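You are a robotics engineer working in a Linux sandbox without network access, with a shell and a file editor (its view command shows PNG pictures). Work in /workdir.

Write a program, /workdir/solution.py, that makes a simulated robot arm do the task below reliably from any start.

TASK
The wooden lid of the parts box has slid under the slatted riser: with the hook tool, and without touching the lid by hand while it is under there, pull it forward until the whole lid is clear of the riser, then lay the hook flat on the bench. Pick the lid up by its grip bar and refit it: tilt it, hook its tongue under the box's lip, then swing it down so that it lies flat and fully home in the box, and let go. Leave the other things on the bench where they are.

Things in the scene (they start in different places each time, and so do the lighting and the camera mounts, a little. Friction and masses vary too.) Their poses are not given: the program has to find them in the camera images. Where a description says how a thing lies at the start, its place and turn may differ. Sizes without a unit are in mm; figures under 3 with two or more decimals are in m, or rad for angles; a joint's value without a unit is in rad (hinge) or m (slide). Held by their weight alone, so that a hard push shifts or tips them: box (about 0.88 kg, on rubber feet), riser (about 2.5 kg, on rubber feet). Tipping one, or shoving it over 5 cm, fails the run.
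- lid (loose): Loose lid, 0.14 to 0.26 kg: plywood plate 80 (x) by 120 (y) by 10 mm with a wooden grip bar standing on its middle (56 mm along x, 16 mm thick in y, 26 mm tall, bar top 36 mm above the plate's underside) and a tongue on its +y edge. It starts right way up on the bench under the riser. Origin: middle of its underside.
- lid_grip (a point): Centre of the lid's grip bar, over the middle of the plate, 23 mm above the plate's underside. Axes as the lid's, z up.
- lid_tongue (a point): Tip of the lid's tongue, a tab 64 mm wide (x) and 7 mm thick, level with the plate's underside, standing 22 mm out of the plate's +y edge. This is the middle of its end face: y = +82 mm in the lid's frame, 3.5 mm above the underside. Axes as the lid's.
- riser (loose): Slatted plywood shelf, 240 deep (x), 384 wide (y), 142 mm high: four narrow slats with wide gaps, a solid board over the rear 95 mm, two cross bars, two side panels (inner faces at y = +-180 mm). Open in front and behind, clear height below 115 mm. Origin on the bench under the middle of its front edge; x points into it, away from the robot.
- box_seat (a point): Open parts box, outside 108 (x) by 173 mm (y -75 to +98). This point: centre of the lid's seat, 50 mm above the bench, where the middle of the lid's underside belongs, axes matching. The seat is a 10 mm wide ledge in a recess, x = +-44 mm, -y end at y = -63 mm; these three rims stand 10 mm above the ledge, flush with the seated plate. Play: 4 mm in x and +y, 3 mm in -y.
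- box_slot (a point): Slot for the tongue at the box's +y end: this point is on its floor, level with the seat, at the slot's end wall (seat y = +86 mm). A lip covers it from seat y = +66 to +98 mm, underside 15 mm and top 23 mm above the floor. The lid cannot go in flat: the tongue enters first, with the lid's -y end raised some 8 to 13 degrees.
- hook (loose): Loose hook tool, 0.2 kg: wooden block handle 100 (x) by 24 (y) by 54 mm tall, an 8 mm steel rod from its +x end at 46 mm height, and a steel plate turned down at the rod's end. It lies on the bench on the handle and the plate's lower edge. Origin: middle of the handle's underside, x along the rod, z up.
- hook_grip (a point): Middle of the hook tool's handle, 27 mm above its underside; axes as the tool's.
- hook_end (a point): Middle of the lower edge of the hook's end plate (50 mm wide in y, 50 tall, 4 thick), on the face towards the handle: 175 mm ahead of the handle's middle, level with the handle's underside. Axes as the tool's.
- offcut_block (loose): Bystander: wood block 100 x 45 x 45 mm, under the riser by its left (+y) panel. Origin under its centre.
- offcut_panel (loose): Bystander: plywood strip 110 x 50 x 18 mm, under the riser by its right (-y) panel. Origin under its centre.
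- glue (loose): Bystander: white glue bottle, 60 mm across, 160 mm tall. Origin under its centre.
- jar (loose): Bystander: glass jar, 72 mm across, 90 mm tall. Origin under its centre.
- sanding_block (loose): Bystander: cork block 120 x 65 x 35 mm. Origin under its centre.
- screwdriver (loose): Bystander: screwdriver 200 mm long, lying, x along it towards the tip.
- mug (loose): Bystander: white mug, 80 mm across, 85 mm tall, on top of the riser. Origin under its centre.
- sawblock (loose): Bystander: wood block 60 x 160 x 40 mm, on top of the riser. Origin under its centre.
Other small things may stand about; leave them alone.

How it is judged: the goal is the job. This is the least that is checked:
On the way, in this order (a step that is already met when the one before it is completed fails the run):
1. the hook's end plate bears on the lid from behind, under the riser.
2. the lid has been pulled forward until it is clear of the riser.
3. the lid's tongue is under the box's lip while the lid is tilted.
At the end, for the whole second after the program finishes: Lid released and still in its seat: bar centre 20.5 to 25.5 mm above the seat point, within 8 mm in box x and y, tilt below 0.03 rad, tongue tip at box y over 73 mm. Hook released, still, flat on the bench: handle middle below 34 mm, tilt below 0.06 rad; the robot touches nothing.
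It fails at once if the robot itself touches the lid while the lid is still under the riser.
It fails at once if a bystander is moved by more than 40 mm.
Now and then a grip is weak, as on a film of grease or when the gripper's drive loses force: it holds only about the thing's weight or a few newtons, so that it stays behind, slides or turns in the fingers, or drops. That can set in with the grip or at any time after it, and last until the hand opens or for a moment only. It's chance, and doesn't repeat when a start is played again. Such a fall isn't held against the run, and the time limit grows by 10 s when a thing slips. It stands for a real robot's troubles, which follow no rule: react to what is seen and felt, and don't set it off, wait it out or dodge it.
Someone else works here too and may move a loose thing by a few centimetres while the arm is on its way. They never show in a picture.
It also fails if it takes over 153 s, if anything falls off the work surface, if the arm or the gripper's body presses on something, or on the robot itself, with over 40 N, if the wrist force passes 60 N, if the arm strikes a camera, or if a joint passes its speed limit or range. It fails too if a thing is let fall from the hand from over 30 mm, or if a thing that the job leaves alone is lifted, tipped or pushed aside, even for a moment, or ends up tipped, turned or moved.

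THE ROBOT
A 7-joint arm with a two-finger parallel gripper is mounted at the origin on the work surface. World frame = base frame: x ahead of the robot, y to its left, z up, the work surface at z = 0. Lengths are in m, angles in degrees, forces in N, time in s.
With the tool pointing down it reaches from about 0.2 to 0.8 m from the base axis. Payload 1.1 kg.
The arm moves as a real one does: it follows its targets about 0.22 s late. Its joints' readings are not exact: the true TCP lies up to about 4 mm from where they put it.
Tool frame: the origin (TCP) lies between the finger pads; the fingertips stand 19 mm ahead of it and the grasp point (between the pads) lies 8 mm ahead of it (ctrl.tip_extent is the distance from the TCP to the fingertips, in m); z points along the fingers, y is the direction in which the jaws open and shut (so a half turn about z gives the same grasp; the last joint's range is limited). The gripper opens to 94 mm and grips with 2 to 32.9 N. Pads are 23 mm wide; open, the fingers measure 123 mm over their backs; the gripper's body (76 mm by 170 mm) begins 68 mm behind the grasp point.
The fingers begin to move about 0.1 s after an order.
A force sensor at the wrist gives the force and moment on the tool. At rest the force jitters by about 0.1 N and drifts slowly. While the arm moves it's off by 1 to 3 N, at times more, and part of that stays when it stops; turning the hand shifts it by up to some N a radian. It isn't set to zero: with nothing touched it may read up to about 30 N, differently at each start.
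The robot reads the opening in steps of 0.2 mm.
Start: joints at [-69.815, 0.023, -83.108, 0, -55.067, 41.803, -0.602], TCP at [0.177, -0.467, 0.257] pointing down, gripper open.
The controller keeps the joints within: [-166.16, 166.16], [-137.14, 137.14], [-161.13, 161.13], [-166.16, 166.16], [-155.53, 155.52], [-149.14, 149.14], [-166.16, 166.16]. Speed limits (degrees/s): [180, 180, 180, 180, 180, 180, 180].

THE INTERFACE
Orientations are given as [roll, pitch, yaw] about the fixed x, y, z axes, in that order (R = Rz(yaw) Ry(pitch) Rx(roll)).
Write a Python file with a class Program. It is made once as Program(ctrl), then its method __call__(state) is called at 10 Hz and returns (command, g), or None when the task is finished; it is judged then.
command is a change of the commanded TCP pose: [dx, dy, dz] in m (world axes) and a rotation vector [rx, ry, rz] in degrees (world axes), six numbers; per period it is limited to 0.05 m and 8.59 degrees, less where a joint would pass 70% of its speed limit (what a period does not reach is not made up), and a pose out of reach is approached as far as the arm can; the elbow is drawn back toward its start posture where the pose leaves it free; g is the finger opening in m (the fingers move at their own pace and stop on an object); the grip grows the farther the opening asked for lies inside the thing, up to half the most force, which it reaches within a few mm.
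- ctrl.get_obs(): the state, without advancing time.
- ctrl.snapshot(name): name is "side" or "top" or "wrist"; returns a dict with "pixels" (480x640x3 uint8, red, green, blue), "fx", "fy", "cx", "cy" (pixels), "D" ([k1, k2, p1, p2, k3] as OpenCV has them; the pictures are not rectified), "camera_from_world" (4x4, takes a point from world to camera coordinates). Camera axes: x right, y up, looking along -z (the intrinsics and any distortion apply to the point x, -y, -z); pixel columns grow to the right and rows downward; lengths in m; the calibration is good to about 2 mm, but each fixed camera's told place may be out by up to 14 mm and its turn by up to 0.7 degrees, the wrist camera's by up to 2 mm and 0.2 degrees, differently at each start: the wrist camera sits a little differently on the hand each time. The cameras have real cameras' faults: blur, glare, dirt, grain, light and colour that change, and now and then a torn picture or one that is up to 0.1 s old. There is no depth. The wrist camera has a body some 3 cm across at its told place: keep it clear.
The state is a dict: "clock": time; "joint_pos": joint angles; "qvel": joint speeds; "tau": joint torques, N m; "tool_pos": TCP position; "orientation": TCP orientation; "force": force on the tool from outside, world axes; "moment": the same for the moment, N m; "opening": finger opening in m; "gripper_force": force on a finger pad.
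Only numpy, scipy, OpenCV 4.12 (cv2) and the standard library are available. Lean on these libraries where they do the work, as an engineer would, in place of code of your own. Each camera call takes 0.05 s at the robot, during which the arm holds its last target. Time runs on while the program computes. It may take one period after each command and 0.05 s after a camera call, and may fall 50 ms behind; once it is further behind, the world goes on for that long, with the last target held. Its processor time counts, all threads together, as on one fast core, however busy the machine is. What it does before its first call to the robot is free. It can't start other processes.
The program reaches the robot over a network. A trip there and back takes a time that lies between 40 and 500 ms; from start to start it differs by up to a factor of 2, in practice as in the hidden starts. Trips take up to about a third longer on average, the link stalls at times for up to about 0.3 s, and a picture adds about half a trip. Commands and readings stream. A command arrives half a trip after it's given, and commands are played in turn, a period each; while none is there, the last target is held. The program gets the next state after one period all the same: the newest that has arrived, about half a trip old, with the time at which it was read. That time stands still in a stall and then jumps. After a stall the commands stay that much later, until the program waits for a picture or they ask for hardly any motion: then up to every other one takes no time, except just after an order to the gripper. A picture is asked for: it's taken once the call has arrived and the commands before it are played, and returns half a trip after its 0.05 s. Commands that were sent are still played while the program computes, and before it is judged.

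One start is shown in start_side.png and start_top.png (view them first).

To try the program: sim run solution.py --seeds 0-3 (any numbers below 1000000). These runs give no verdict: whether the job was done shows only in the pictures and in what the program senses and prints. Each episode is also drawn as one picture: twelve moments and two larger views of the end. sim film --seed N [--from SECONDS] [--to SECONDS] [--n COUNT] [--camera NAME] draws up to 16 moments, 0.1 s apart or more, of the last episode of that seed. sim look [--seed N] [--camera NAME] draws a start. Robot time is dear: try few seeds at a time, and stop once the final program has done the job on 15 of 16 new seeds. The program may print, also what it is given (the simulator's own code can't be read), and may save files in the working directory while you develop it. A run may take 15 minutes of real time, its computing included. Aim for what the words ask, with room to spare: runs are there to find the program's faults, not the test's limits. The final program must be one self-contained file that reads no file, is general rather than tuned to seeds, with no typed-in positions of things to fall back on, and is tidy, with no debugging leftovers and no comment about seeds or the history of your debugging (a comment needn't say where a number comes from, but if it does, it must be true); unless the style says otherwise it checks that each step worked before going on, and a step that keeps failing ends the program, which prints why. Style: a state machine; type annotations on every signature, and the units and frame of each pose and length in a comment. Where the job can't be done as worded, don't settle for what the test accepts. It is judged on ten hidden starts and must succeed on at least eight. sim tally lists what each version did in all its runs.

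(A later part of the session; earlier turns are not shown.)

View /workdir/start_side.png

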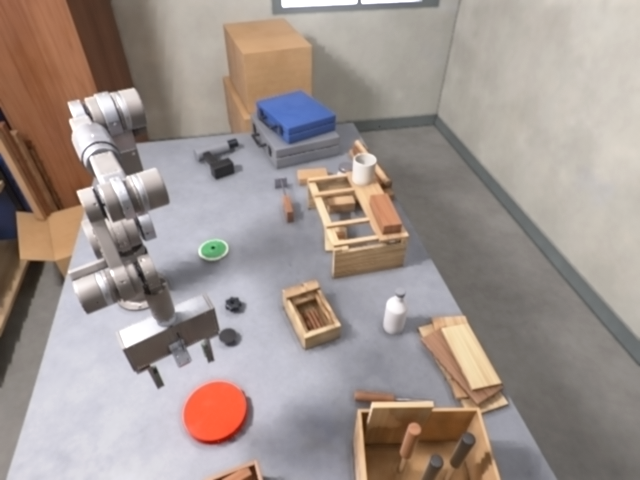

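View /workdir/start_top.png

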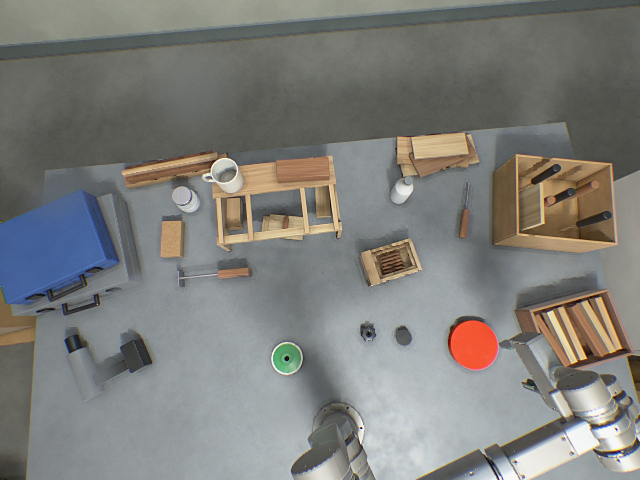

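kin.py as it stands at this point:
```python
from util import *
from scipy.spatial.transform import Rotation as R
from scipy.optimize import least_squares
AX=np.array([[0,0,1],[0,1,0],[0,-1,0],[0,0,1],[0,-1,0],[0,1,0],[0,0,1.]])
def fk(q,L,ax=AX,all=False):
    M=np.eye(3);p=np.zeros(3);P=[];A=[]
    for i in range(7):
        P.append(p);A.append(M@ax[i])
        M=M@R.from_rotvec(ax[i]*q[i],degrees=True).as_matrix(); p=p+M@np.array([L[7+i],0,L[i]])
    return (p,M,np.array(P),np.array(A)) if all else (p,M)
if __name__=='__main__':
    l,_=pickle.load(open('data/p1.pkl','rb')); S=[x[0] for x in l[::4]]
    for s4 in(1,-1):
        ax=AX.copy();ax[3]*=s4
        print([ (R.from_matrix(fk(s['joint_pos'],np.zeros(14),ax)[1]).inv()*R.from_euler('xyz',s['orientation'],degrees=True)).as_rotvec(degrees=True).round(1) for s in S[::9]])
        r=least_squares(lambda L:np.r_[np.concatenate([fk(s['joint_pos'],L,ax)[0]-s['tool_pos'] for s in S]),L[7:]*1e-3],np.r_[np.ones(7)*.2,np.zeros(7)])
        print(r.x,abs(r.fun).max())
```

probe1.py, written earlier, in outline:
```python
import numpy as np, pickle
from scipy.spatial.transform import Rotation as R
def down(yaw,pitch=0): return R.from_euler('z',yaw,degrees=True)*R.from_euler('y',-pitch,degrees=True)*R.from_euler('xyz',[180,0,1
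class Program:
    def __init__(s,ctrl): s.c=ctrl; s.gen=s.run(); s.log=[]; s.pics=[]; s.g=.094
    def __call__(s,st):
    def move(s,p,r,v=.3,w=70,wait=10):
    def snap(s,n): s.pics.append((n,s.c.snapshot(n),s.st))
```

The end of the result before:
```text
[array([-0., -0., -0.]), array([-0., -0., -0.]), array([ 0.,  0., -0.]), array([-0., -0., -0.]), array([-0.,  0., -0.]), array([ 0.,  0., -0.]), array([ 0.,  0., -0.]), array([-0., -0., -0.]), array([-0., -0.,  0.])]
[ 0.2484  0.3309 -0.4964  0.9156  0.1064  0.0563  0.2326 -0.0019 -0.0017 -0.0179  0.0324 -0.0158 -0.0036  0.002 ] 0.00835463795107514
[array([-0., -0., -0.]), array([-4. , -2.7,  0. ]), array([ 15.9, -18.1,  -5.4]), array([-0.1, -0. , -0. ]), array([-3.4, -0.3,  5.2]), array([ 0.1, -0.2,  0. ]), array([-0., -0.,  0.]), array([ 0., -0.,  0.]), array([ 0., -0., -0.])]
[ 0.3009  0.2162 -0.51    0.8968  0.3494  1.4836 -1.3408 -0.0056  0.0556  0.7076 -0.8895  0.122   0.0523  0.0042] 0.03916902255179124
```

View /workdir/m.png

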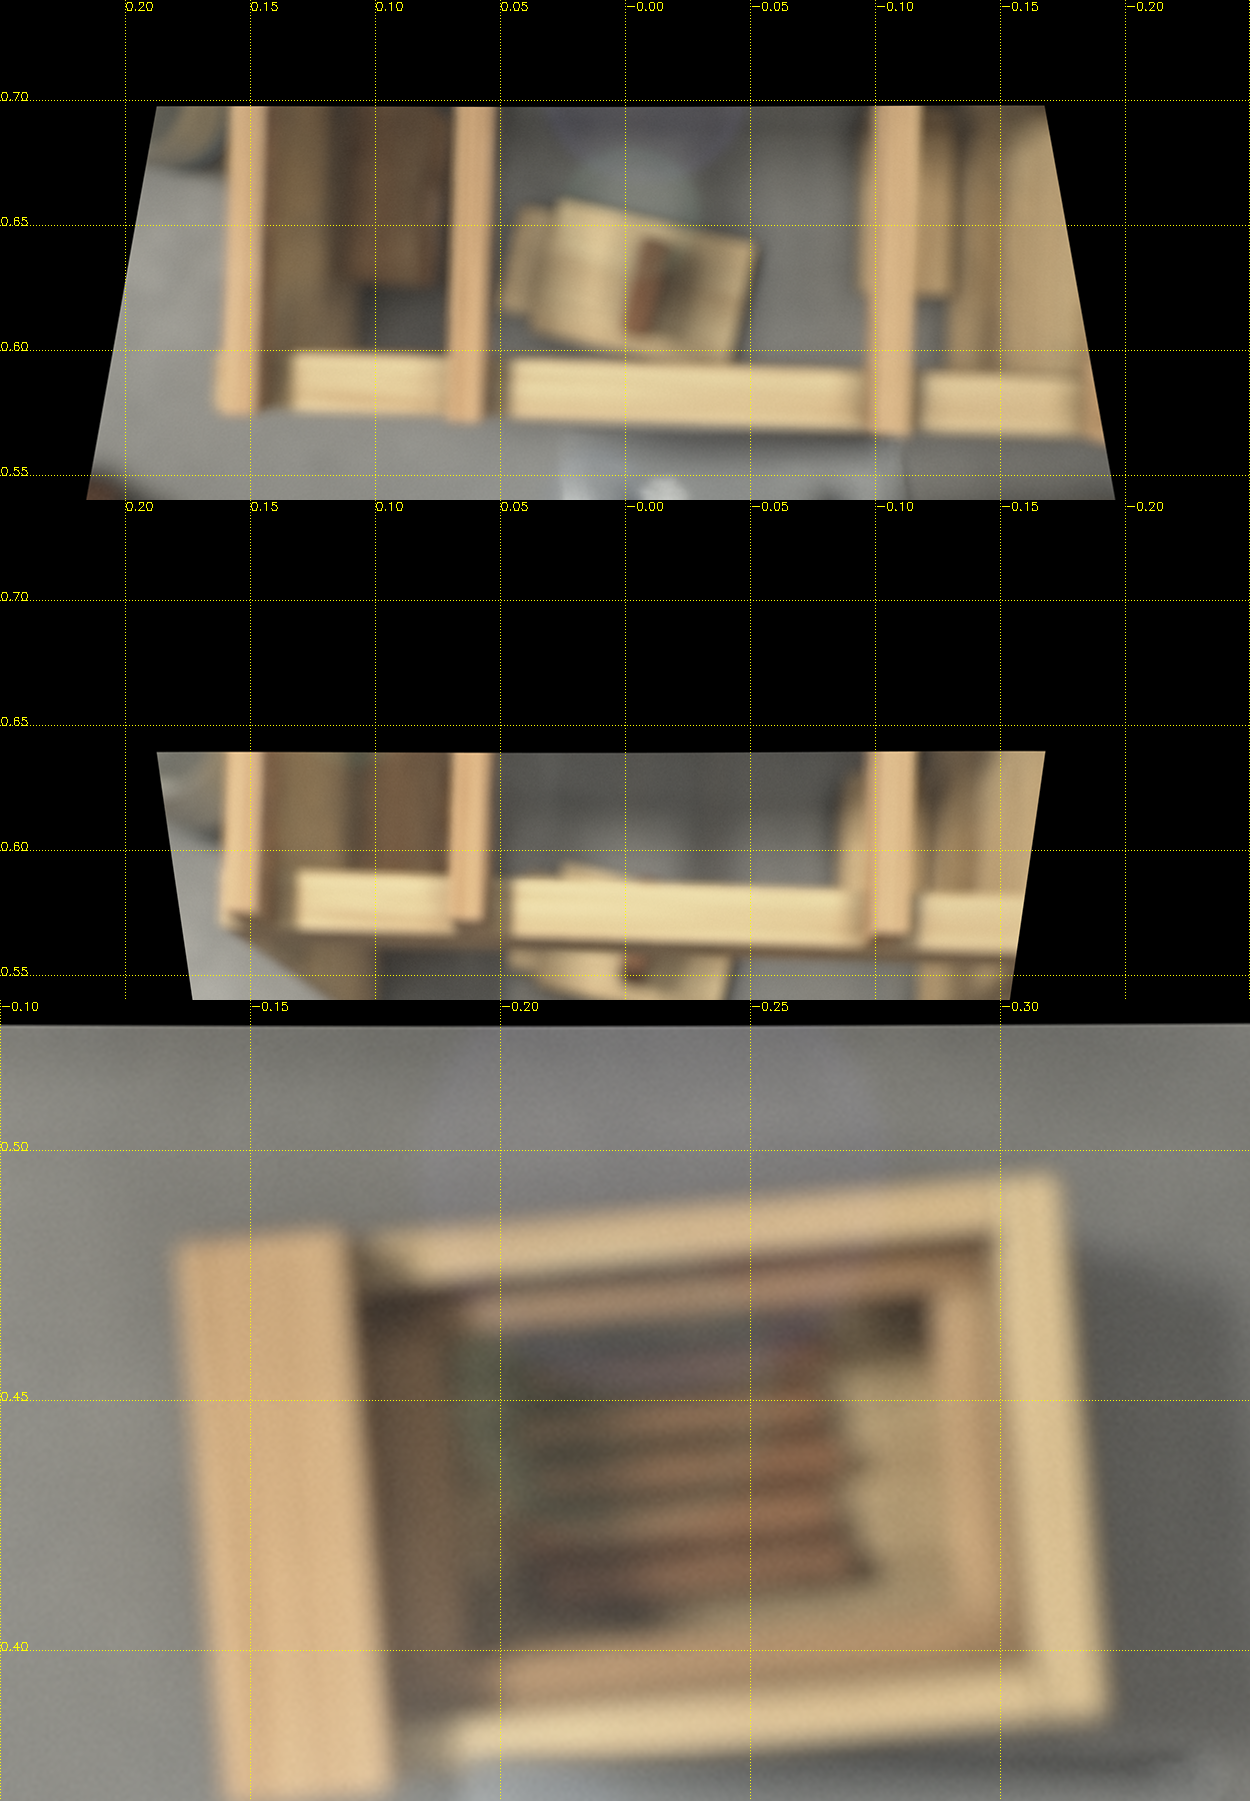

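```bash
cd /workdir; cat > t.py <<'E'
from kin import *
l,_=pickle.load(open('data/p1.pkl','rb'))
for s,p,r in l[:250:5]:
    Rm=R.from_euler('xyz',s['orientation'],degrees=True).inv()
    print(round(s['clock'],1),Rm.apply(s['force']).round(2),Rm.apply(s['moment']).round(3),abs(s['qvel']).max().round(1))
for s,p,r in l[-16::3]: print(s['force'],s['moment'],s['gripper_force'],s['opening'])
L=np.array([0.2484,0.3309,-0.4964,0.9156,0.1064,0.0563,0.2326,-0.0019,-0.0017,-0.0179,0.0324,-0.0158,-0.0036,0.002])
q0=np.array([-69.815, 0.023, -83.108, 0, -55.067, 41.803, -0.602])
from probe1 import down
def ik(p,r):
    az=np.degrees(np.arctan2(p[1],p[0]));qs=q0.copy();qs[0]=az
    def f(q):
        a,M=fk(q,L);return np.r_[(a-p)*1000,(R.from_matrix(M)*r.inv()).as_rotvec(degrees=True)*5,(q-q0)*.01]
    s=least_squares(f,qs);return s.x.round(0),abs(s.fun[:6]).max().round(1)
for p,y,pt in [((.44,0,.07),0,45)]+[((x,0,.045),0,pt) for x in(.3,.35,.4) for pt in(25,30,35)]+[((.45,.25,.045),y,30) for y in (-90,-60,-30,0,30,60,90,120)]+[((.35,.15,.045),y,30) for y in (0,30,60)]+[((.35,-.15,.045),y,30) for y in (0,-30,-60)]+[((.6,-.45,z),120,0) for z in (.05,.2,.26)]:
    print(p,y,pt,*ik(np.array(p),down(y,pt)))
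E
python3 t.py
```

```text
0.0 [-1.53 -0.77  6.69] [0.098 0.024 0.026] 0.1
1.4 [-1.54 -0.72  6.75] [0.097 0.021 0.032] 1.7
1.9 [-1.53 -1.83  5.12] [0.106 0.017 0.025] 18.9
2.4 [ 1.13 -0.37  6.57] [0.105 0.012 0.01 ] 31.1
2.9 [ 0.77 -0.05  7.09] [ 0.089  0.007 -0.001] 25.2
3.4 [ 0.34 -0.24  6.63] [ 0.099  0.005 -0.007] 2.2
4.5 [ 0.68 -0.15  6.38] [ 0.097  0.009 -0.01 ] 0.8
5.0 [ 0.26 -0.35  7.68] [ 0.101 -0.032 -0.013] 18.4
5.5 [ 3.99 -0.48  4.95] [ 0.097  0.198 -0.044] 56.7
6.0 [ 3.22 -0.05  5.17] [ 0.094  0.233 -0.055] 3.1
7.1 [ 3.29 -0.26  5.39] [ 0.085  0.231 -0.05 ] 0.2
7.6 [ 2.71 -0.31  4.44] [ 0.091  0.228 -0.055] 24.0
8.1 [1.46 0.35 4.25] [ 0.075  0.2   -0.051] 43.6
8.6 [3.56 1.4  7.09] [ 0.085  0.193 -0.043] 42.0
9.1 [2.89 2.33 5.78] [ 0.115  0.172 -0.039] 30.5
9.6 [2.24 2.32 6.14] [ 0.116  0.163 -0.033] 3.2
10.7 [1.88 2.41 6.34] [ 0.117  0.155 -0.04 ] 0.1
11.2 [1.98 2.43 5.6 ] [ 0.116  0.185 -0.039] 14.8
11.7 [2.36 2.25 7.03] [ 0.126  0.152 -0.037] 59.9
12.2 [ 1.65 -0.94  5.86] [ 0.139  0.088 -0.026] 92.2
12.7 [ 0.28 -0.76  5.34] [ 0.122  0.033 -0.012] 78.2
13.2 [-0.04 -0.43  6.9 ] [0.092 0.012 0.   ] 26.4
13.7 [ 0.36 -0.28  6.57] [ 0.112  0.018 -0.009] 0.8
14.8 [ 0.43 -0.41  6.75] [0.107 0.017 0.001] 0.1
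15.2 [2.33 0.34 6.15] [ 0.094  0.064 -0.021] 64.0
15.8 [3.39 0.5  4.95] [ 0.095  0.25  -0.051] 25.3
16.3 [ 3.13 -0.13  5.47] [ 0.091  0.227 -0.047] 0.8
17.3 [3.31 0.19 5.16] [ 0.081  0.247 -0.048] 4.8
17.8 [3.34 0.55 3.9 ] [ 0.076  0.291 -0.068] 50.1
18.3 [5.16 0.18 3.79] [ 0.059  0.403 -0.084] 11.5
19.4 [ 5.15 -0.09  3.5 ] [ 0.057  0.376 -0.084] 0.3
19.9 [ 5.34 -0.37  4.23] [ 0.086  0.392 -0.077] 37.8
20.4 [ 4.8  -0.76  4.38] [ 0.102  0.314 -0.067] 54.6
20.9 [ 1.83 -1.63  5.62] [ 0.108  0.197 -0.05 ] 52.5
21.4 [ 0.27 -1.36  6.41] [ 0.093  0.083 -0.009] 39.1
21.9 [-0.69 -0.79  6.09] [0.088 0.023 0.005] 6.7
23.0 [-0.32 -0.83  6.66] [0.095 0.019 0.008] 0.3
23.5 [-0.22 -0.68  6.59] [0.105 0.023 0.006] 7.3
24.0 [-1.32 -1.77  6.66] [0.098 0.021 0.017] 42.9
24.5 [-2.1  -1.41  5.76] [0.095 0.026 0.027] 61.2
25.0 [-0.92 -0.37  7.01] [0.088 0.04  0.044] 52.6
25.5 [-2.9  -0.23  6.49] [0.091 0.049 0.047] 16.5
26.0 [-2.81  0.14  6.67] [0.095 0.038 0.044] 0.5
27.1 [-2.91  0.11  6.65] [0.095 0.039 0.046] 0.1
27.6 [-2.99  0.19  7.29] [0.099 0.046 0.037] 31.5
28.1 [-2.32 -1.07  6.07] [0.089 0.035 0.029] 64.8
28.6 [-1.41 -0.28  6.71] [0.102 0.025 0.019] 76.7
29.1 [-1.64 -1.89  6.41] [0.108 0.017 0.005] 75.1
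29.6 [-0.89  0.01  6.35] [ 0.119  0.015 -0.001] 45.9
30.0 [ 0.5  -0.46  6.72] [ 0.111  0.018 -0.014] 3.6
[-0.3817  0.1194 -6.5707] [-0.1054  0.0094  0.0103] 0.0 0.000402
[-0.3801 -0.3055 -6.403 ] [-0.1078  0.0179  0.0076] 0.0 0.000402
[-2.8465 -0.4193  4.82  ] [-0.1039  0.4977  0.017 ] 5.663499269158878 0.000402
[-4.7845 -0.5332 14.0071] [-0.1239  0.8903  0.0105] 10.257879394358156 0.000402
[-5.9482 -0.622  18.0352] [-0.1455  1.1433  0.0136] 12.2510834689092 0.000402
[-6.0904 -0.6538 17.9991] [-0.1476  1.1582  0.0122] 12.301601837083354 0.000402
(0.44, 0, 0.07) 0 45 [  -0.  -45. -151.    0.  -40.  -11.   -0.] 0.0
(0.3, 0, 0.045) 0 25 [  -0.  -62. -150.    0.  -72.   -5.   -0.] 0.0
(0.3, 0, 0.045) 0 30 [  -0.  -68. -153.    0.  -79.  -14.   -0.] 0.0
(0.3, 0, 0.045) 0 35 [  -0.  -73. -156.    0.  -87.  -25.   -0.] 0.0
(0.35, 0, 0.045) 0 25 [  -0.  -47. -146.    0.  -56.    1.   -0.] 0.0
(0.35, 0, 0.045) 0 30 [  -0.  -54. -150.    0.  -59.   -5.   -0.] 0.0
(0.35, 0, 0.045) 0 35 [  -0.  -60. -153.    0.  -65.  -13.   -0.] 0.0
(0.4, 0, 0.045) 0 25 [  -0.  -34. -140.    0.  -45.    3.   -0.] 0.0
(0.4, 0, 0.045) 0 30 [  -0.  -39. -144.    0.  -46.   -1.   -0.] 0.0
(0.4, 0, 0.045) 0 35 [  -0.  -45. -149.    0.  -46.   -6.   -0.] 0.0
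(0.45, 0.25, 0.045) -90 30 [ 45.  27. -83. -21. -49.  43. 138.] 0.0
(0.45, 0.25, 0.045) -60 30 [ 49.  17. -98. -29. -43.  35. 119.] 0.0
(0.45, 0.25, 0.045) -30 30 [  50.    4. -114.  -34.  -35.   26.   97.] 0.0
(0.45, 0.25, 0.045) 0 30 [  44.   -8. -126.  -30.  -28.   16.   63.] 0.0
(0.45, 0.25, 0.045) 30 30 [  28.  -12. -127.    1.  -34.    1.   -3.] 0.0
(0.45, 0.25, 0.045) 60 30 [  12.   -6. -122.   31.  -41.    6.  -66.] 0.0
(0.45, 0.25, 0.045) 90 30 [   7.    6. -110.   33.  -47.   17.  -98.] 0.0
(0.45, 0.25, 0.045) 120 30 [   8.   19.  -95.   28.  -51.   29. -120.] 0.0
(0.35, 0.15, 0.045) 0 30 [  43.  -44. -150.  -25.  -33.   21.   54.] 0.0
(0.35, 0.15, 0.045) 30 30 [  15.  -43. -146.   10.  -52.   -3.  -20.] 0.0
(0.35, 0.15, 0.045) 60 30 [  -5.  -32. -141.   31.  -49.   12.  -79.] 0.0
(0.35, -0.15, 0.045) 0 30 [ -45.  -40. -146.   26.  -46.    9.  -57.] 0.0
(0.35, -0.15, 0.045) -30 30 [ -15.  -46. -148.  -10.  -47.    2.   19.] 0.0
(0.35, -0.15, 0.045) -60 30 [   3.  -35. -145.  -31.  -37.   23.   77.] 0.0
(0.6, -0.45, 0.05) 120 0 [ -37.   48.  -49.   -0.  -38.   45. -157.] 0.0
(0.6, -0.45, 0.2) 120 0 [ -37.   44.  -38.   -0.  -39.   59. -157.] 0.0
(0.6, -0.45, 0.26) 120 0 [ -37.   45.  -30.   -0.  -38.   67. -157.] 0.0
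```

```bash
cd /workdir; cat > part1.py <<'E'
"""Fetch the lid from under the riser with the hook, then refit it in the parts box.

Units: lengths in m, angles in degrees, forces in N, moments in N m, times in s.
A pose is a 4x4 matrix, given in the world (robot base) frame unless its comment
names another frame. The things' own frames are those of the task description.
The "hand" frame sits at the TCP: z points back up the fingers, x towards the
wrist camera's side and y along the jaws' travel.
"""
from collections.abc import Callable, Generator, Sequence
from enum import Enum, auto
from typing import Any, NamedTuple

import cv2
import numpy as np
from scipy import ndimage, optimize
from scipy.spatial.transform import Rotation

cv2.setNumThreads(1)

Array = np.ndarray
Pose = np.ndarray
Command = tuple[Array, float]


# ---------------------------------------------------------------- poses

def shift(x: float = 0.0, y: float = 0.0, z: float = 0.0) -> Pose:
    """Pure translation (m)."""
    pose = np.eye(4)
    pose[:3, 3] = x, y, z
    return pose


def turn(axes: str, angles: float | Sequence[float]) -> Pose:
    """Pure rotation (degrees) about the named axes."""
    pose = np.eye(4)
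    pose[:3, :3] = Rotation.from_euler(axes, angles, degrees=True).as_matrix()
    return pose


def planar(x: float | Array, y: float | Array, yaw: float | Array) -> Pose:
    """Pose, or stack of poses, in the plane z = 0 (m, m, degrees)."""
    x, y, yaw = np.broadcast_arrays(x, y, np.radians(yaw))
    poses = np.tile(np.eye(4), x.shape + (1, 1))
    poses[..., 0, 0] = poses[..., 1, 1] = np.cos(yaw)
    poses[..., 1, 0], poses[..., 0, 1] = np.sin(yaw), -np.sin(yaw)
    poses[..., 0, 3], poses[..., 1, 3] = x, y
    return poses


def planar_grid(xs: Array, ys: Array, yaws: Array) -> Pose:
    """Stack of the planar poses for all combinations (m, m, degrees)."""
    return planar(*np.meshgrid(xs, ys, yaws)).reshape(-1, 4, 4)


def spread(reach: float, step: float) -> Array:
    """Evenly spaced values from about -reach to +reach, zero among them."""
    count = round(reach / step)
    return np.arange(-count, count + 1) * step


def apply(poses: Pose, points: Array) -> Array:
    """Points (n x 3) taken through a pose, or through each of a stack of poses."""
    return points @ np.swapaxes(poses[..., :3, :3], -1, -2) + poses[..., None, :3, 3]


def relative(frame: Pose, pose: Pose) -> Pose:
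    """The pose as seen from the given frame."""
    return np.linalg.inv(frame) @ pose


def wrap(angle: float | Array) -> float | Array:
    """Angle brought into -180..180 degrees."""
    return (angle + 180.0) % 360.0 - 180.0


def yaw_of(pose: Pose) -> float | Array:
    """Heading of the pose's x axis (degrees)."""
    return np.degrees(np.arctan2(pose[..., 1, 0], pose[..., 0, 0]))


def bearing_of(pose: Pose) -> float | Array:
    """Direction from the robot's base to the pose (degrees)."""
    return np.degrees(np.arctan2(pose[..., 1, 3], pose[..., 0, 3]))


def twist_of(pose: Pose) -> float | Array:
    """Heading less bearing (degrees): what the last joint supplies to an upright hand."""
    return wrap(yaw_of(pose) - bearing_of(pose))


def tilt_of(pose: Pose) -> float:
    """Angle between the pose's z axis and the vertical (degrees)."""
    return float(np.degrees(np.arccos(np.clip(pose[2, 2], -1.0, 1.0))))


def distance(a: Pose, b: Pose) -> float:
    """Distance between two poses' origins (m)."""
    return float(np.linalg.norm(a[:3, 3] - b[:3, 3]))


def on_bench(pose: Pose) -> Pose:
    """The pose set down flat on the bench."""
    return planar(pose[0, 3], pose[1, 3], yaw_of(pose))


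# ---------------------------------------------------------------- shapes

class Shape:
    """A rigid thing made of blocks, each (x0, x1, y0, y1, z0, z1) in mm in its own frame."""

    PIECE = 0.02  # m, longest piece into which an edge is cut

    def __init__(self, wood: Sequence[tuple], steel: Sequence[tuple] = ()) -> None:
        blocks = np.array([*wood, *steel]).reshape(-1, 3, 2) / 1000.0
        self.low, self.high = blocks[..., 0], blocks[..., 1]  # m, own frame
        self.wooden = np.arange(len(blocks)) < len(wood)
        pieces, wooden = [], []
        for low, high, is_wood in zip(self.low, self.high, self.wooden):
            found = self._edge_pieces(low, high)
            pieces += found
            wooden += [is_wood] * len(found)
        self.pieces = np.array(pieces)  # m, own frame: five points along each piece
        self.wooden_piece = np.array(wooden)

    def _edge_pieces(self, low: Array, high: Array) -> list[Array]:
        """Pieces of a block's edges that no other block adjoins."""
        pieces = []
        for axis in range(3):
            a, b = (axis + 1) % 3, (axis + 2) % 3
            length = high[axis] - low[axis]
            if length < 0.014:
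                continue
            count = 5 * int(np.ceil(length / self.PIECE))
            for side_a, side_b in ((-1, -1), (-1, 1), (1, -1), (1, 1)):
                points = np.empty((count, 3))
                points[:, axis] = low[axis] + length * (np.arange(count) + 0.5) / count
                points[:, a] = high[a] if side_a > 0 else low[a]
                points[:, b] = high[b] if side_b > 0 else low[b]
                across = 2e-4 * (side_a * np.eye(3)[a] - side_b * np.eye(3)[b])
                covered = self._contains(points + across) | self._contains(points - across)
                pieces += list(points.reshape(-1, 5, 3)[~covered.reshape(-1, 5).any(1)])
        return pieces

    def _contains(self, points: Array) -> Array:
        return ((points[:, None] > self.low) & (points[:, None] < self.high)).all(2).any(1)

    def ray_hits(self, eye: Array, targets: Array) -> Array:
        """Share of the way from eye to each target (m, own frame) at which each block is met."""
        rays = (targets - eye)[:, None] + 1e-12
        first, second = (self.low - eye) / rays, (self.high - eye) / rays
        enter, leave = np.minimum(first, second).max(2), np.maximum(first, second).min(2)
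        return np.where((enter < leave) & (enter > 0), enter, np.inf)

    def footprint(self, step: float, wood_only: bool = False) -> Array:
        """Points (m, own frame, z = 0) that cover the thing as seen from above."""
        keep = self.wooden | (not wood_only)
        return np.vstack([patch(low[0], high[0], low[1], high[1], step)
                          for low, high in zip(self.low[keep], self.high[keep])])


def patch(x0: float, x1: float, y0: float, y1: float, step: float) -> Array:
    """Points at most a step apart that cover a rectangle in the plane z = 0 (all in m)."""
    xs = np.linspace(x0, x1, int(np.ceil((x1 - x0) / step)) + 1)
    ys = np.linspace(y0, y1, int(np.ceil((y1 - y0) / step)) + 1)
    return np.stack(np.meshgrid(xs, ys, [0.0]), -1).reshape(-1, 3)


LID = Shape([(-40, 40, -60, 60, 0, 10), (-32, 32, 60, 82, 0, 7), (-28, 28, -8, 8, 10, 36)])
HOOK = Shape([(-50, 50, -12, 12, 0, 54)], [(50, 175, -4, 4, 42, 50), (175, 179, -25, 25, 0, 50)])
# The box's frame is that of its seat, lowered to the bench.
BOX = Shape([(-54, -44, -63, 86, 0, 60), (44, 54, -63, 86, 0, 60), (-54, 54, -75, -63, 0, 60),
             (-54, 54, 86, 98, 0, 65), (-54, 54, 66, 98, 65, 73), (-44, 44, -63, 86, 0, 8),
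             (-44, -34, -53, 54, 8, 50), (34, 44, -53, 54, 8, 50),
             (-44, 44, -63, -53, 8, 50), (-44, 44, 54, 86, 8, 50)])
RISER = Shape([(0, 240, -192, -180, 0, 115), (0, 240, 180, 192, 0, 115),
               (0, 26, -192, 192, 115, 130), (145, 240, -192, 192, 130, 142),
               *[(0, 145, y - 8, y + 8, 130, 142) for y in (-176, -84, 84, 176)]])

Placed = tuple[Shape, Pose]


# ---------------------------------------------------------------- vision

class Match(NamedTuple):
    pose: Pose
    quality: float  # 0..1, how well the edges in view agree with the picture
    in_view: float  # m, length of the edges in view


class Outline(NamedTuple):
    pieces: Array  # m, the thing's frame: the pieces of edge that face the camera unhidden
    wood_side: Array  # +1 or -1 where wood meets the background, 0 for other edges
    weight: Array


class View:
    """One camera picture, in which known shapes are found by their edges."""

    def __init__(self, shot: dict[str, Any], on_wrist: bool) -> None:
        lens = np.array([[shot["fx"], 0, shot["cx"]], [0, shot["fy"], shot["cy"]], [0, 0, 1.0]])
        camera_from_world = np.asarray(shot["camera_from_world"])
        self.projection = lens @ np.diag([1.0, -1.0, -1.0]) @ camera_from_world[:3]
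        self.eye = np.linalg.inv(camera_from_world)[:3, 3]  # m, world
        self.rgb = cv2.undistort(shot["pixels"], lens, np.asarray(shot["D"])).astype(np.float32)
        self.usable = np.zeros(self.rgb.shape[:2], np.float32)
        self.usable[6:-6, 6:-6] = 1
        if on_wrist:  # the gripper fills the lower part of the picture
            self.usable[272:] = 0
            self.usable[216:, 268:532] = 0

        # Scale the colours so that the grey bench is 1; wood then shows as red less blue.
        colours = cv2.blur(self.rgb, (7, 7))[::6, ::6][self.usable[::6, ::6] > 0] + 1.0
        order = np.argsort(colours[:, 0] / colours[:, 2])
        greys = colours[order[len(order) // 8:len(order) // 2]]
        self.rgb /= np.median(greys / greys[:, 1:2], 0) * np.median(colours[:, 1])
        self.wood = self.rgb[..., 0] - self.rgb[..., 2]
        self.light = self.rgb.mean(2)
        self.coarse = self._slopes(4.0 if on_wrist else 1.2)
        self.fine = self._slopes(2.0 if on_wrist else 0.7)

    def _slopes(self, sigma: float) -> Array:
        """Gradients of wood colour and of brightness, blurred by sigma pixels."""
        layers = [cv2.GaussianBlur(layer, (0, 0), sigma) for layer in (self.wood, self.light)]
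        return cv2.merge([cv2.Sobel(layer, -1, dx, 1 - dx, scale=(sigma + 1) / 3)
                          for layer in layers for dx in (1, 0)])

    def pixels(self, poses: Pose, points: Array) -> Array:
        """Pixels at which points (m, in the frame of each pose) are seen."""
        seen = apply((self.projection @ poses).astype(np.float32), points.astype(np.float32))
        return seen[..., :2] / np.maximum(seen[..., 2:], 1e-3)

    def outline(self, shape: Shape, pose: Pose, others: Sequence[Placed]) -> Outline:
        """The edges of the shape that neither it nor the other things hide."""
        visible = np.ones(len(shape.pieces), bool)
        points = apply(pose, shape.pieces.reshape(-1, 3))
        for cover, place in [(shape, pose), *others]:
            into = np.linalg.inv(place)
            hits = cover.ray_hits(apply(into, self.eye[None])[0], apply(into, points))
            visible &= (hits.min(1) > 0.998).reshape(-1, 5).all(1)
        pieces, wooden = shape.pieces[visible], shape.wooden_piece[visible]
        eye = apply(np.linalg.inv(pose), self.eye[None])[0]
        aside = np.cross(pieces[:, 2] - eye, pieces[:, 4] - pieces[:, 0])
        aside *= 0.0007 / np.linalg.norm(aside, axis=1, keepdims=True)
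        plus, minus = (np.isfinite(shape.ray_hits(eye, pieces[:, 2] + offset)[:, shape.wooden]).any(1)
                       for offset in (aside, -aside))
        side = (plus.astype(np.float32) - minus) * wooden
        return Outline(pieces, side, np.where(wooden & (side == 0), 0.6, 1.0))

    def agreement(self, outline: Outline, poses: Pose, slopes: Array) -> tuple[Array, Array]:
        """For each pose and piece of edge: its strength (up to 1) and how far it is in view."""
        pixels = self.pixels(poses, outline.pieces.reshape(-1, 3))
        size = (len(outline.pieces), len(poses))
        slope, usable = (cv2.resize(cv2.remap(layer, pixels, None, cv2.INTER_LINEAR), size,
                                    interpolation=cv2.INTER_AREA) for layer in (slopes, self.usable))
        along = pixels[:, 4::5] - pixels[:, ::5]
        along /= np.hypot(along[..., :1], along[..., 1:]) + 1e-6
        wood = slope[..., 1] * along[..., 0] - slope[..., 0] * along[..., 1]
        light = slope[..., 3] * along[..., 0] - slope[..., 2] * along[..., 1]
        step = np.where(outline.wood_side != 0, wood * outline.wood_side, np.abs(light))
        return step / (np.abs(step) + 0.2), usable

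    def score(self, outline: Outline, poses: Pose, slopes: Array) -> Array:
        """Mean edge strength for each pose; what is out of view counts as a faint edge."""
        strength, usable = self.agreement(outline, poses, slopes)
        return (strength * usable + 0.2 * (1 - usable)) @ outline.weight / outline.weight.sum()

    def search(self, shape: Shape, guess: Pose, reach: float, swing: float,
               others: Sequence[Placed] = ()) -> Match:
        """Best match within reach (m) and swing (degrees of yaw) of the guess."""
        outline = self.outline(shape, guess, others)
        if len(outline.pieces) == 0:
            return Match(guess, 0.0, 0.0)
        offsets = spread(reach, 0.004)
        poses = guess @ planar_grid(offsets, offsets, spread(swing, 3.0))
        scores = np.concatenate([self.score(outline, batch, self.coarse)
                                 for batch in np.array_split(poses, len(poses) // 500 + 1)])
        return self.refine(shape, poses[scores.argmax()], others)

    def refine(self, shape: Shape, pose: Pose, others: Sequence[Placed] = ()) -> Match:
        """Nearest match, moving the pose in its own xy plane."""
        for slopes, step in ((self.coarse, 2.0), (self.fine, 0.7)):
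            outline = self.outline_in_view(shape, pose, others)
            if len(outline.pieces) < 3:
                return Match(pose, 0.0, 0.0)

            def moved(change: Array) -> Pose:  # change: mm, mm, degrees
                return pose @ planar(change[0] / 1000, change[1] / 1000, change[2])

            def cost(change: Array) -> float:
                return -float(self.score(outline, moved(change)[None], slopes)[0])

            best = minimise(cost, 3, step)
            pose = moved(best.x)
        return Match(pose, -best.fun, len(outline.pieces) * Shape.PIECE)

    def outline_in_view(self, shape: Shape, pose: Pose, others: Sequence[Placed]) -> Outline:
        """The part of the outline that lies in the usable part of the picture."""
        outline = self.outline(shape, pose, others)
        if len(outline.pieces) == 0:
            return outline
        keep = self.agreement(outline, pose[None], self.fine)[1][0] > 0.99
        return Outline(*(field[keep] for field in outline))


def minimise(cost: Callable[[Array], float], size: int, step: float) -> optimize.OptimizeResult:
    """Local minimum of the cost near the zero vector."""
    simplex = np.vstack([np.zeros(size), step * np.eye(size)])
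    return optimize.minimize(cost, simplex[0], method="Nelder-Mead",
                             options={"initial_simplex": simplex, "xatol": 0.05, "fatol": 1e-3})


class Plan:
    """The top camera's picture as a plan of the bench within the arm's reach."""

    CELL = 0.004  # m
    CORNER = np.array([0.1, -0.7])  # m, world x and y of the first cell
    SIZE = (215, 350)  # cells along world x and y

    def __init__(self, view: View) -> None:
        self.view = view

    def layer(self, image: Array, height: float) -> Array:
        """The image laid out on the plane at that height (m) over the bench."""
        cells = np.indices(self.SIZE).reshape(2, -1).T * self.CELL + self.CORNER
        pixels = self.view.pixels(np.eye(4), np.c_[cells, np.full(len(cells), height)])
        return cv2.remap(image, pixels.reshape(*self.SIZE, 2), None, cv2.INTER_LINEAR)

    def find(self, shape: Shape, yaws: Array, count: int, others: Sequence[Placed] = ()) -> list[Match]:
        """Matches, best first, at the places where wood colour best fits the shape's footprint."""
        wood = np.clip(self.layer(self.view.wood, shape.high[:, 2].max() - 0.008) / 0.3, 0, 1)
        footprint = shape.footprint(self.CELL / 2, wood_only=True)
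        half = int(np.linalg.norm(footprint, axis=1).max() / self.CELL) + 7
        responses = []
        for yaw in yaws:
            inside = np.zeros((2 * half + 1, 2 * half + 1), np.float32)
            cells = np.rint(apply(planar(0, 0, yaw), footprint)[:, :2] / self.CELL).astype(int)
            inside[tuple(cells.T + half)] = 1
            ring = cv2.dilate(inside, cv2.getStructuringElement(cv2.MORPH_ELLIPSE, (11, 11))) - inside
            responses.append(cv2.filter2D(wood, -1, inside / inside.sum() - ring / ring.sum()))
        best, best_yaw = np.max(responses, 0), yaws[np.argmax(responses, 0)]
        peaks = np.argwhere(best == ndimage.maximum_filter(best, 15))
        peaks = peaks[np.argsort(-best[tuple(peaks.T)])[:count]]
        matches = []
        for peak in peaks:
            for flip in (0, 180):
                guess = planar(*(peak * self.CELL + self.CORNER), best_yaw[tuple(peak)] + flip)
                matches.append(self.view.search(shape, guess, 0.012, 9, others))
        return sorted(matches, key=lambda match: -match.quality)
E
cat > dbg.py <<'E'
import numpy as np,cv2
def draw(v,items,scale=1,others=()):
    im=np.clip(v.rgb[...,::-1]*120,0,255).astype(np.uint8)
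    im=cv2.resize(im,None,fx=scale,fy=scale,interpolation=cv2.INTER_CUBIC)
    for sh,p in items:
        o=v.outline(sh,p,others)
        if not len(o.pieces): continue
        px=(v.pixels(p,o.pieces.reshape(-1,3)).reshape(-1,5,2)+.5)*scale-.5
        for q,s in zip(px,o.wood_side):
            if abs(q).max()<1e4: cv2.line(im,tuple((q[0]*16).astype(int)),tuple((q[4]*16).astype(int)),(0,255,0) if s else (255,80,0),1,cv2.LINE_AA,4)
    return im
def tile(I,n,f='m.png'):
    I=list(I)
    while len(I)%n: I.append(I[0]*0)
    cv2.imwrite(f,np.vstack([np.hstack(I[k:k+n]) for k in range(0,len(I),n)]))
def fm(p): return '(%.1f %.1f %.1f | %.1f)'%(*(p[:3,3]*1000),np.degrees(np.arctan2(p[1,0],p[0,0])))
E
cat > t.py <<'E'
from part1 import *
from dbg import *
import pickle,time
sh=pickle.load(open('data/p0_72145.pkl','rb'))['top']
I=[]
for s in range(1,37):
    sh['pixels']=cv2.imread(f'pics/look_{s+(s>6)}.png')[...,::-1].copy()
    t=time.process_time();v=View(sh,False);P=Plan(v)
    r=P.find(RISER,spread(20,4),1);b=P.find(BOX,np.arange(-90,90,10),3);h=P.find(HOOK,np.arange(-90,90,10),6)
    print(s,'%.2fs'%(time.process_time()-t),*[fm(m[0].pose)+' '.join(' %.2f'%k.quality for k in m[:3]) for m in (r,b,h)])
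    I.append(draw(v,[(RISER,r[0].pose),(BOX,b[0].pose),(HOOK,h[0].pose)])[130:350,130:510])
tile(I,5)
E
OMP_NUM_THREADS=1 python3 t.py
```

View /workdir/m.png

```text
1 0.74s (578.8 54.2 0.0 | 1.7) 0.66  0.11 (428.3 -276.4 0.0 | -6.0) 0.74  0.66  0.39 (797.7 257.9 0.0 | -173.6) 0.57  0.56  0.41
2 0.57s (565.5 3.7 0.0 | 1.6) 0.70  0.20 (444.5 -222.0 0.0 | 8.9) 0.79  0.62  0.39 (486.5 371.5 0.0 | -110.9) 0.71  0.65  0.59
3 0.55s (625.2 27.5 0.0 | -3.8) 0.71  0.12 (539.4 342.8 0.0 | 3.9) 0.77  0.69  0.37 (500.9 -224.5 0.0 | -2.3) 0.62  0.52  0.49
4 0.54s (512.1 88.5 0.0 | -9.2) 0.71  0.09 (396.8 -236.7 0.0 | 5.5) 0.75  0.61  0.46 (439.0 500.4 0.0 | -67.4) 0.71  0.62  0.52
5 0.55s (596.7 46.0 0.0 | 2.5) 0.68  0.19 (445.9 359.3 0.0 | 14.5) 0.72  0.62  0.33 (496.0 -330.1 0.0 | -8.5) 0.57  0.56  0.53
6 0.53s (557.5 24.2 0.0 | -4.2) 0.59  0.12 (375.2 312.1 0.0 | 7.6) 0.63  0.47  0.38 (391.1 -422.2 0.0 | 104.2) 0.60  0.43  0.40
7 0.55s (611.5 81.7 0.0 | -9.6) 0.60  0.15 (565.4 438.9 0.0 | 3.5) 0.72  0.60  0.40 (507.9 -350.8 0.0 | 174.2) 0.59  0.53  0.51
8 0.57s (551.3 61.9 0.0 | 3.9) 0.69  0.19 (500.9 -312.3 0.0 | -0.1) 0.72  0.64  0.40 (464.0 383.2 0.0 | -145.8) 0.53  0.51  0.48
9 0.55s (601.8 12.9 0.0 | 1.0) 0.59  0.13 (556.8 -349.8 0.0 | 1.9) 0.67  0.58  0.36 (477.5 246.2 0.0 | 38.5) 0.68  0.51  0.47
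10 0.56s (601.3 36.9 0.0 | -5.0) 0.69  0.18 (414.8 380.9 0.0 | -0.0) 0.79  0.69  0.41 (471.9 -226.3 0.0 | 51.6) 0.71  0.46  0.44
11 0.56s (542.7 25.7 0.0 | -7.4) 0.52  0.14 (438.9 253.7 0.0 | 2.8) 0.58  0.51  0.30 (387.1 -424.6 0.0 | 10.7) 0.42  0.34  0.33
12 0.55s (541.3 4.7 0.0 | 0.8) 0.67  0.19 (418.6 -251.9 0.0 | 12.3) 0.75  0.65  0.40 (438.9 451.7 0.0 | -153.0) 0.64  0.54  0.52
13 0.54s (556.2 76.4 0.0 | -2.7) 0.70  0.23 (392.3 357.6 0.0 | 1.4) 0.74  0.65  0.44 (476.8 -276.3 0.0 | 14.9) 0.70  0.56  0.50
14 0.54s (602.2 29.9 0.0 | -2.5) 0.64  0.14 (386.8 271.4 0.0 | 7.6) 0.74  0.68  0.35 (398.1 -344.0 0.0 | 29.4) 0.59  0.56  0.52
15 0.56s (657.7 -10.9 0.0 | -6.1) 0.66  0.24 (537.0 359.2 0.0 | -2.1) 0.76  0.57  0.39 (440.7 -131.1 0.0 | -89.1) 0.75  0.60  0.58
16 0.54s (540.5 38.3 0.0 | -8.1) 0.69  0.20 (470.4 401.7 0.0 | -10.3) 0.73  0.57  0.42 (350.7 -330.6 0.0 | 33.8) 0.64  0.56  0.50
17 0.53s (639.7 51.8 0.0 | -3.6) 0.65  0.17 (531.6 353.6 0.0 | -11.3) 0.78  0.60  0.39 (566.9 -257.4 0.0 | -165.0) 0.68  0.51  0.49
18 0.54s (637.9 34.8 0.0 | -5.0) 0.52  0.16 (562.2 314.9 0.0 | -0.8) 0.58  0.51  0.31 (545.6 -374.4 0.0 | 157.5) 0.57  0.45  0.43
19 0.58s (605.5 -35.1 0.0 | -2.3) 0.72  0.21 (352.0 385.0 0.0 | 12.5) 0.74  0.70  0.45 (562.2 -377.0 0.0 | -172.8) 0.72  0.61  0.51
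20 0.53s (492.2 -41.5 0.0 | -2.4) 0.69  0.22 (366.8 -330.0 0.0 | -8.2) 0.75  0.62  0.42 (378.5 317.2 0.0 | 5.5) 0.62  0.58  0.52
21 0.52s (602.2 -9.2 0.0 | 5.7) 0.66  0.23 (464.4 -387.0 0.0 | 10.7) 0.78  0.65  0.38 (531.5 245.6 0.0 | 146.3) 0.65  0.58  0.57
22 0.51s (575.9 33.8 0.0 | -5.6) 0.61  0.21 (375.4 358.1 0.0 | -5.0) 0.78  0.60  0.41 (458.9 -327.1 0.0 | 23.7) 0.64  0.57  0.57
23 0.52s (625.9 54.0 0.0 | -5.2) 0.66  0.24 (538.6 316.8 0.0 | -10.7) 0.79  0.58  0.38 (515.8 -301.4 0.0 | 33.7) 0.70  0.52  0.50
24 0.50s (531.7 -73.5 0.0 | -3.4) 0.71  0.27 (392.7 276.4 0.0 | -15.1) 0.78  0.69  0.37 (380.5 -272.9 0.0 | -15.0) 0.66  0.60  0.56
25 0.50s (550.4 48.8 0.0 | -3.0) 0.69  0.18 (405.7 -223.5 0.0 | -15.6) 0.76  0.67  0.38 (466.0 349.5 0.0 | 5.2) 0.69  0.56  0.53
26 0.51s (586.5 -12.6 0.0 | -3.1) 0.66  0.19 (501.9 319.8 0.0 | -10.8) 0.75  0.65  0.35 (446.4 -312.2 0.0 | -4.6) 0.54  0.43  0.42
27 0.50s (585.9 31.5 0.0 | -3.4) 0.71  0.23 (470.4 -445.4 0.0 | 8.8) 0.79  0.69  0.42 (568.9 353.0 0.0 | 104.7) 0.64  0.59  0.56
28 0.51s (550.5 -10.7 0.0 | -9.0) 0.71  0.20 (316.6 -373.0 0.0 | -12.9) 0.79  0.64  0.42 (485.3 237.7 0.0 | 14.5) 0.69  0.62  0.61
29 0.50s (561.6 -87.5 0.0 | -8.9) 0.64  0.20 (279.1 -403.8 0.0 | -4.8) 0.74  0.63  0.40 (497.1 328.5 0.0 | -12.8) 0.76  0.57  0.49
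30 0.50s (565.8 11.7 0.0 | -1.8) 0.67  0.09 (448.4 330.8 0.0 | 9.8) 0.76  0.59  0.40 (410.3 -309.4 0.0 | -4.7) 0.78  0.52  0.51
31 0.52s (553.2 47.9 0.0 | 3.7) 0.71  0.21 (435.7 278.4 0.0 | -7.0) 0.77  0.58  0.41 (771.2 263.3 0.0 | -176.0) 0.59  0.59  0.57
32 0.51s (595.9 25.9 0.0 | -2.0) 0.62  0.20 (445.4 -313.4 0.0 | -13.7) 0.68  0.60  0.36 (497.1 376.6 0.0 | 2.4) 0.62  0.53  0.48
33 0.52s (584.3 97.8 0.0 | -4.0) 0.49  0.20 (506.0 354.8 0.0 | -10.4) 0.77  0.62  0.42 (478.8 -428.6 0.0 | 83.6) 0.59  0.43  0.40
34 0.55s (599.8 -39.4 0.0 | 0.1) 0.69  0.20 (427.8 235.0 0.0 | 9.9) 0.78  0.70  0.43 (552.5 -400.8 0.0 | 167.1) 0.57  0.56  0.55
35 0.55s (595.7 44.4 0.0 | -1.3) 0.58  0.15 (367.5 258.1 0.0 | 10.1) 0.77  0.67  0.39 (333.6 -357.3 0.0 | 4.6) 0.59  0.54  0.50
36 0.54s (651.7 81.4 0.0 | 6.0) 0.64  0.18 (342.5 213.1 0.0 | 4.5) 0.77  0.66  0.24 (657.2 -277.1 0.0 | -110.9) 0.55  0.54  0.50
```

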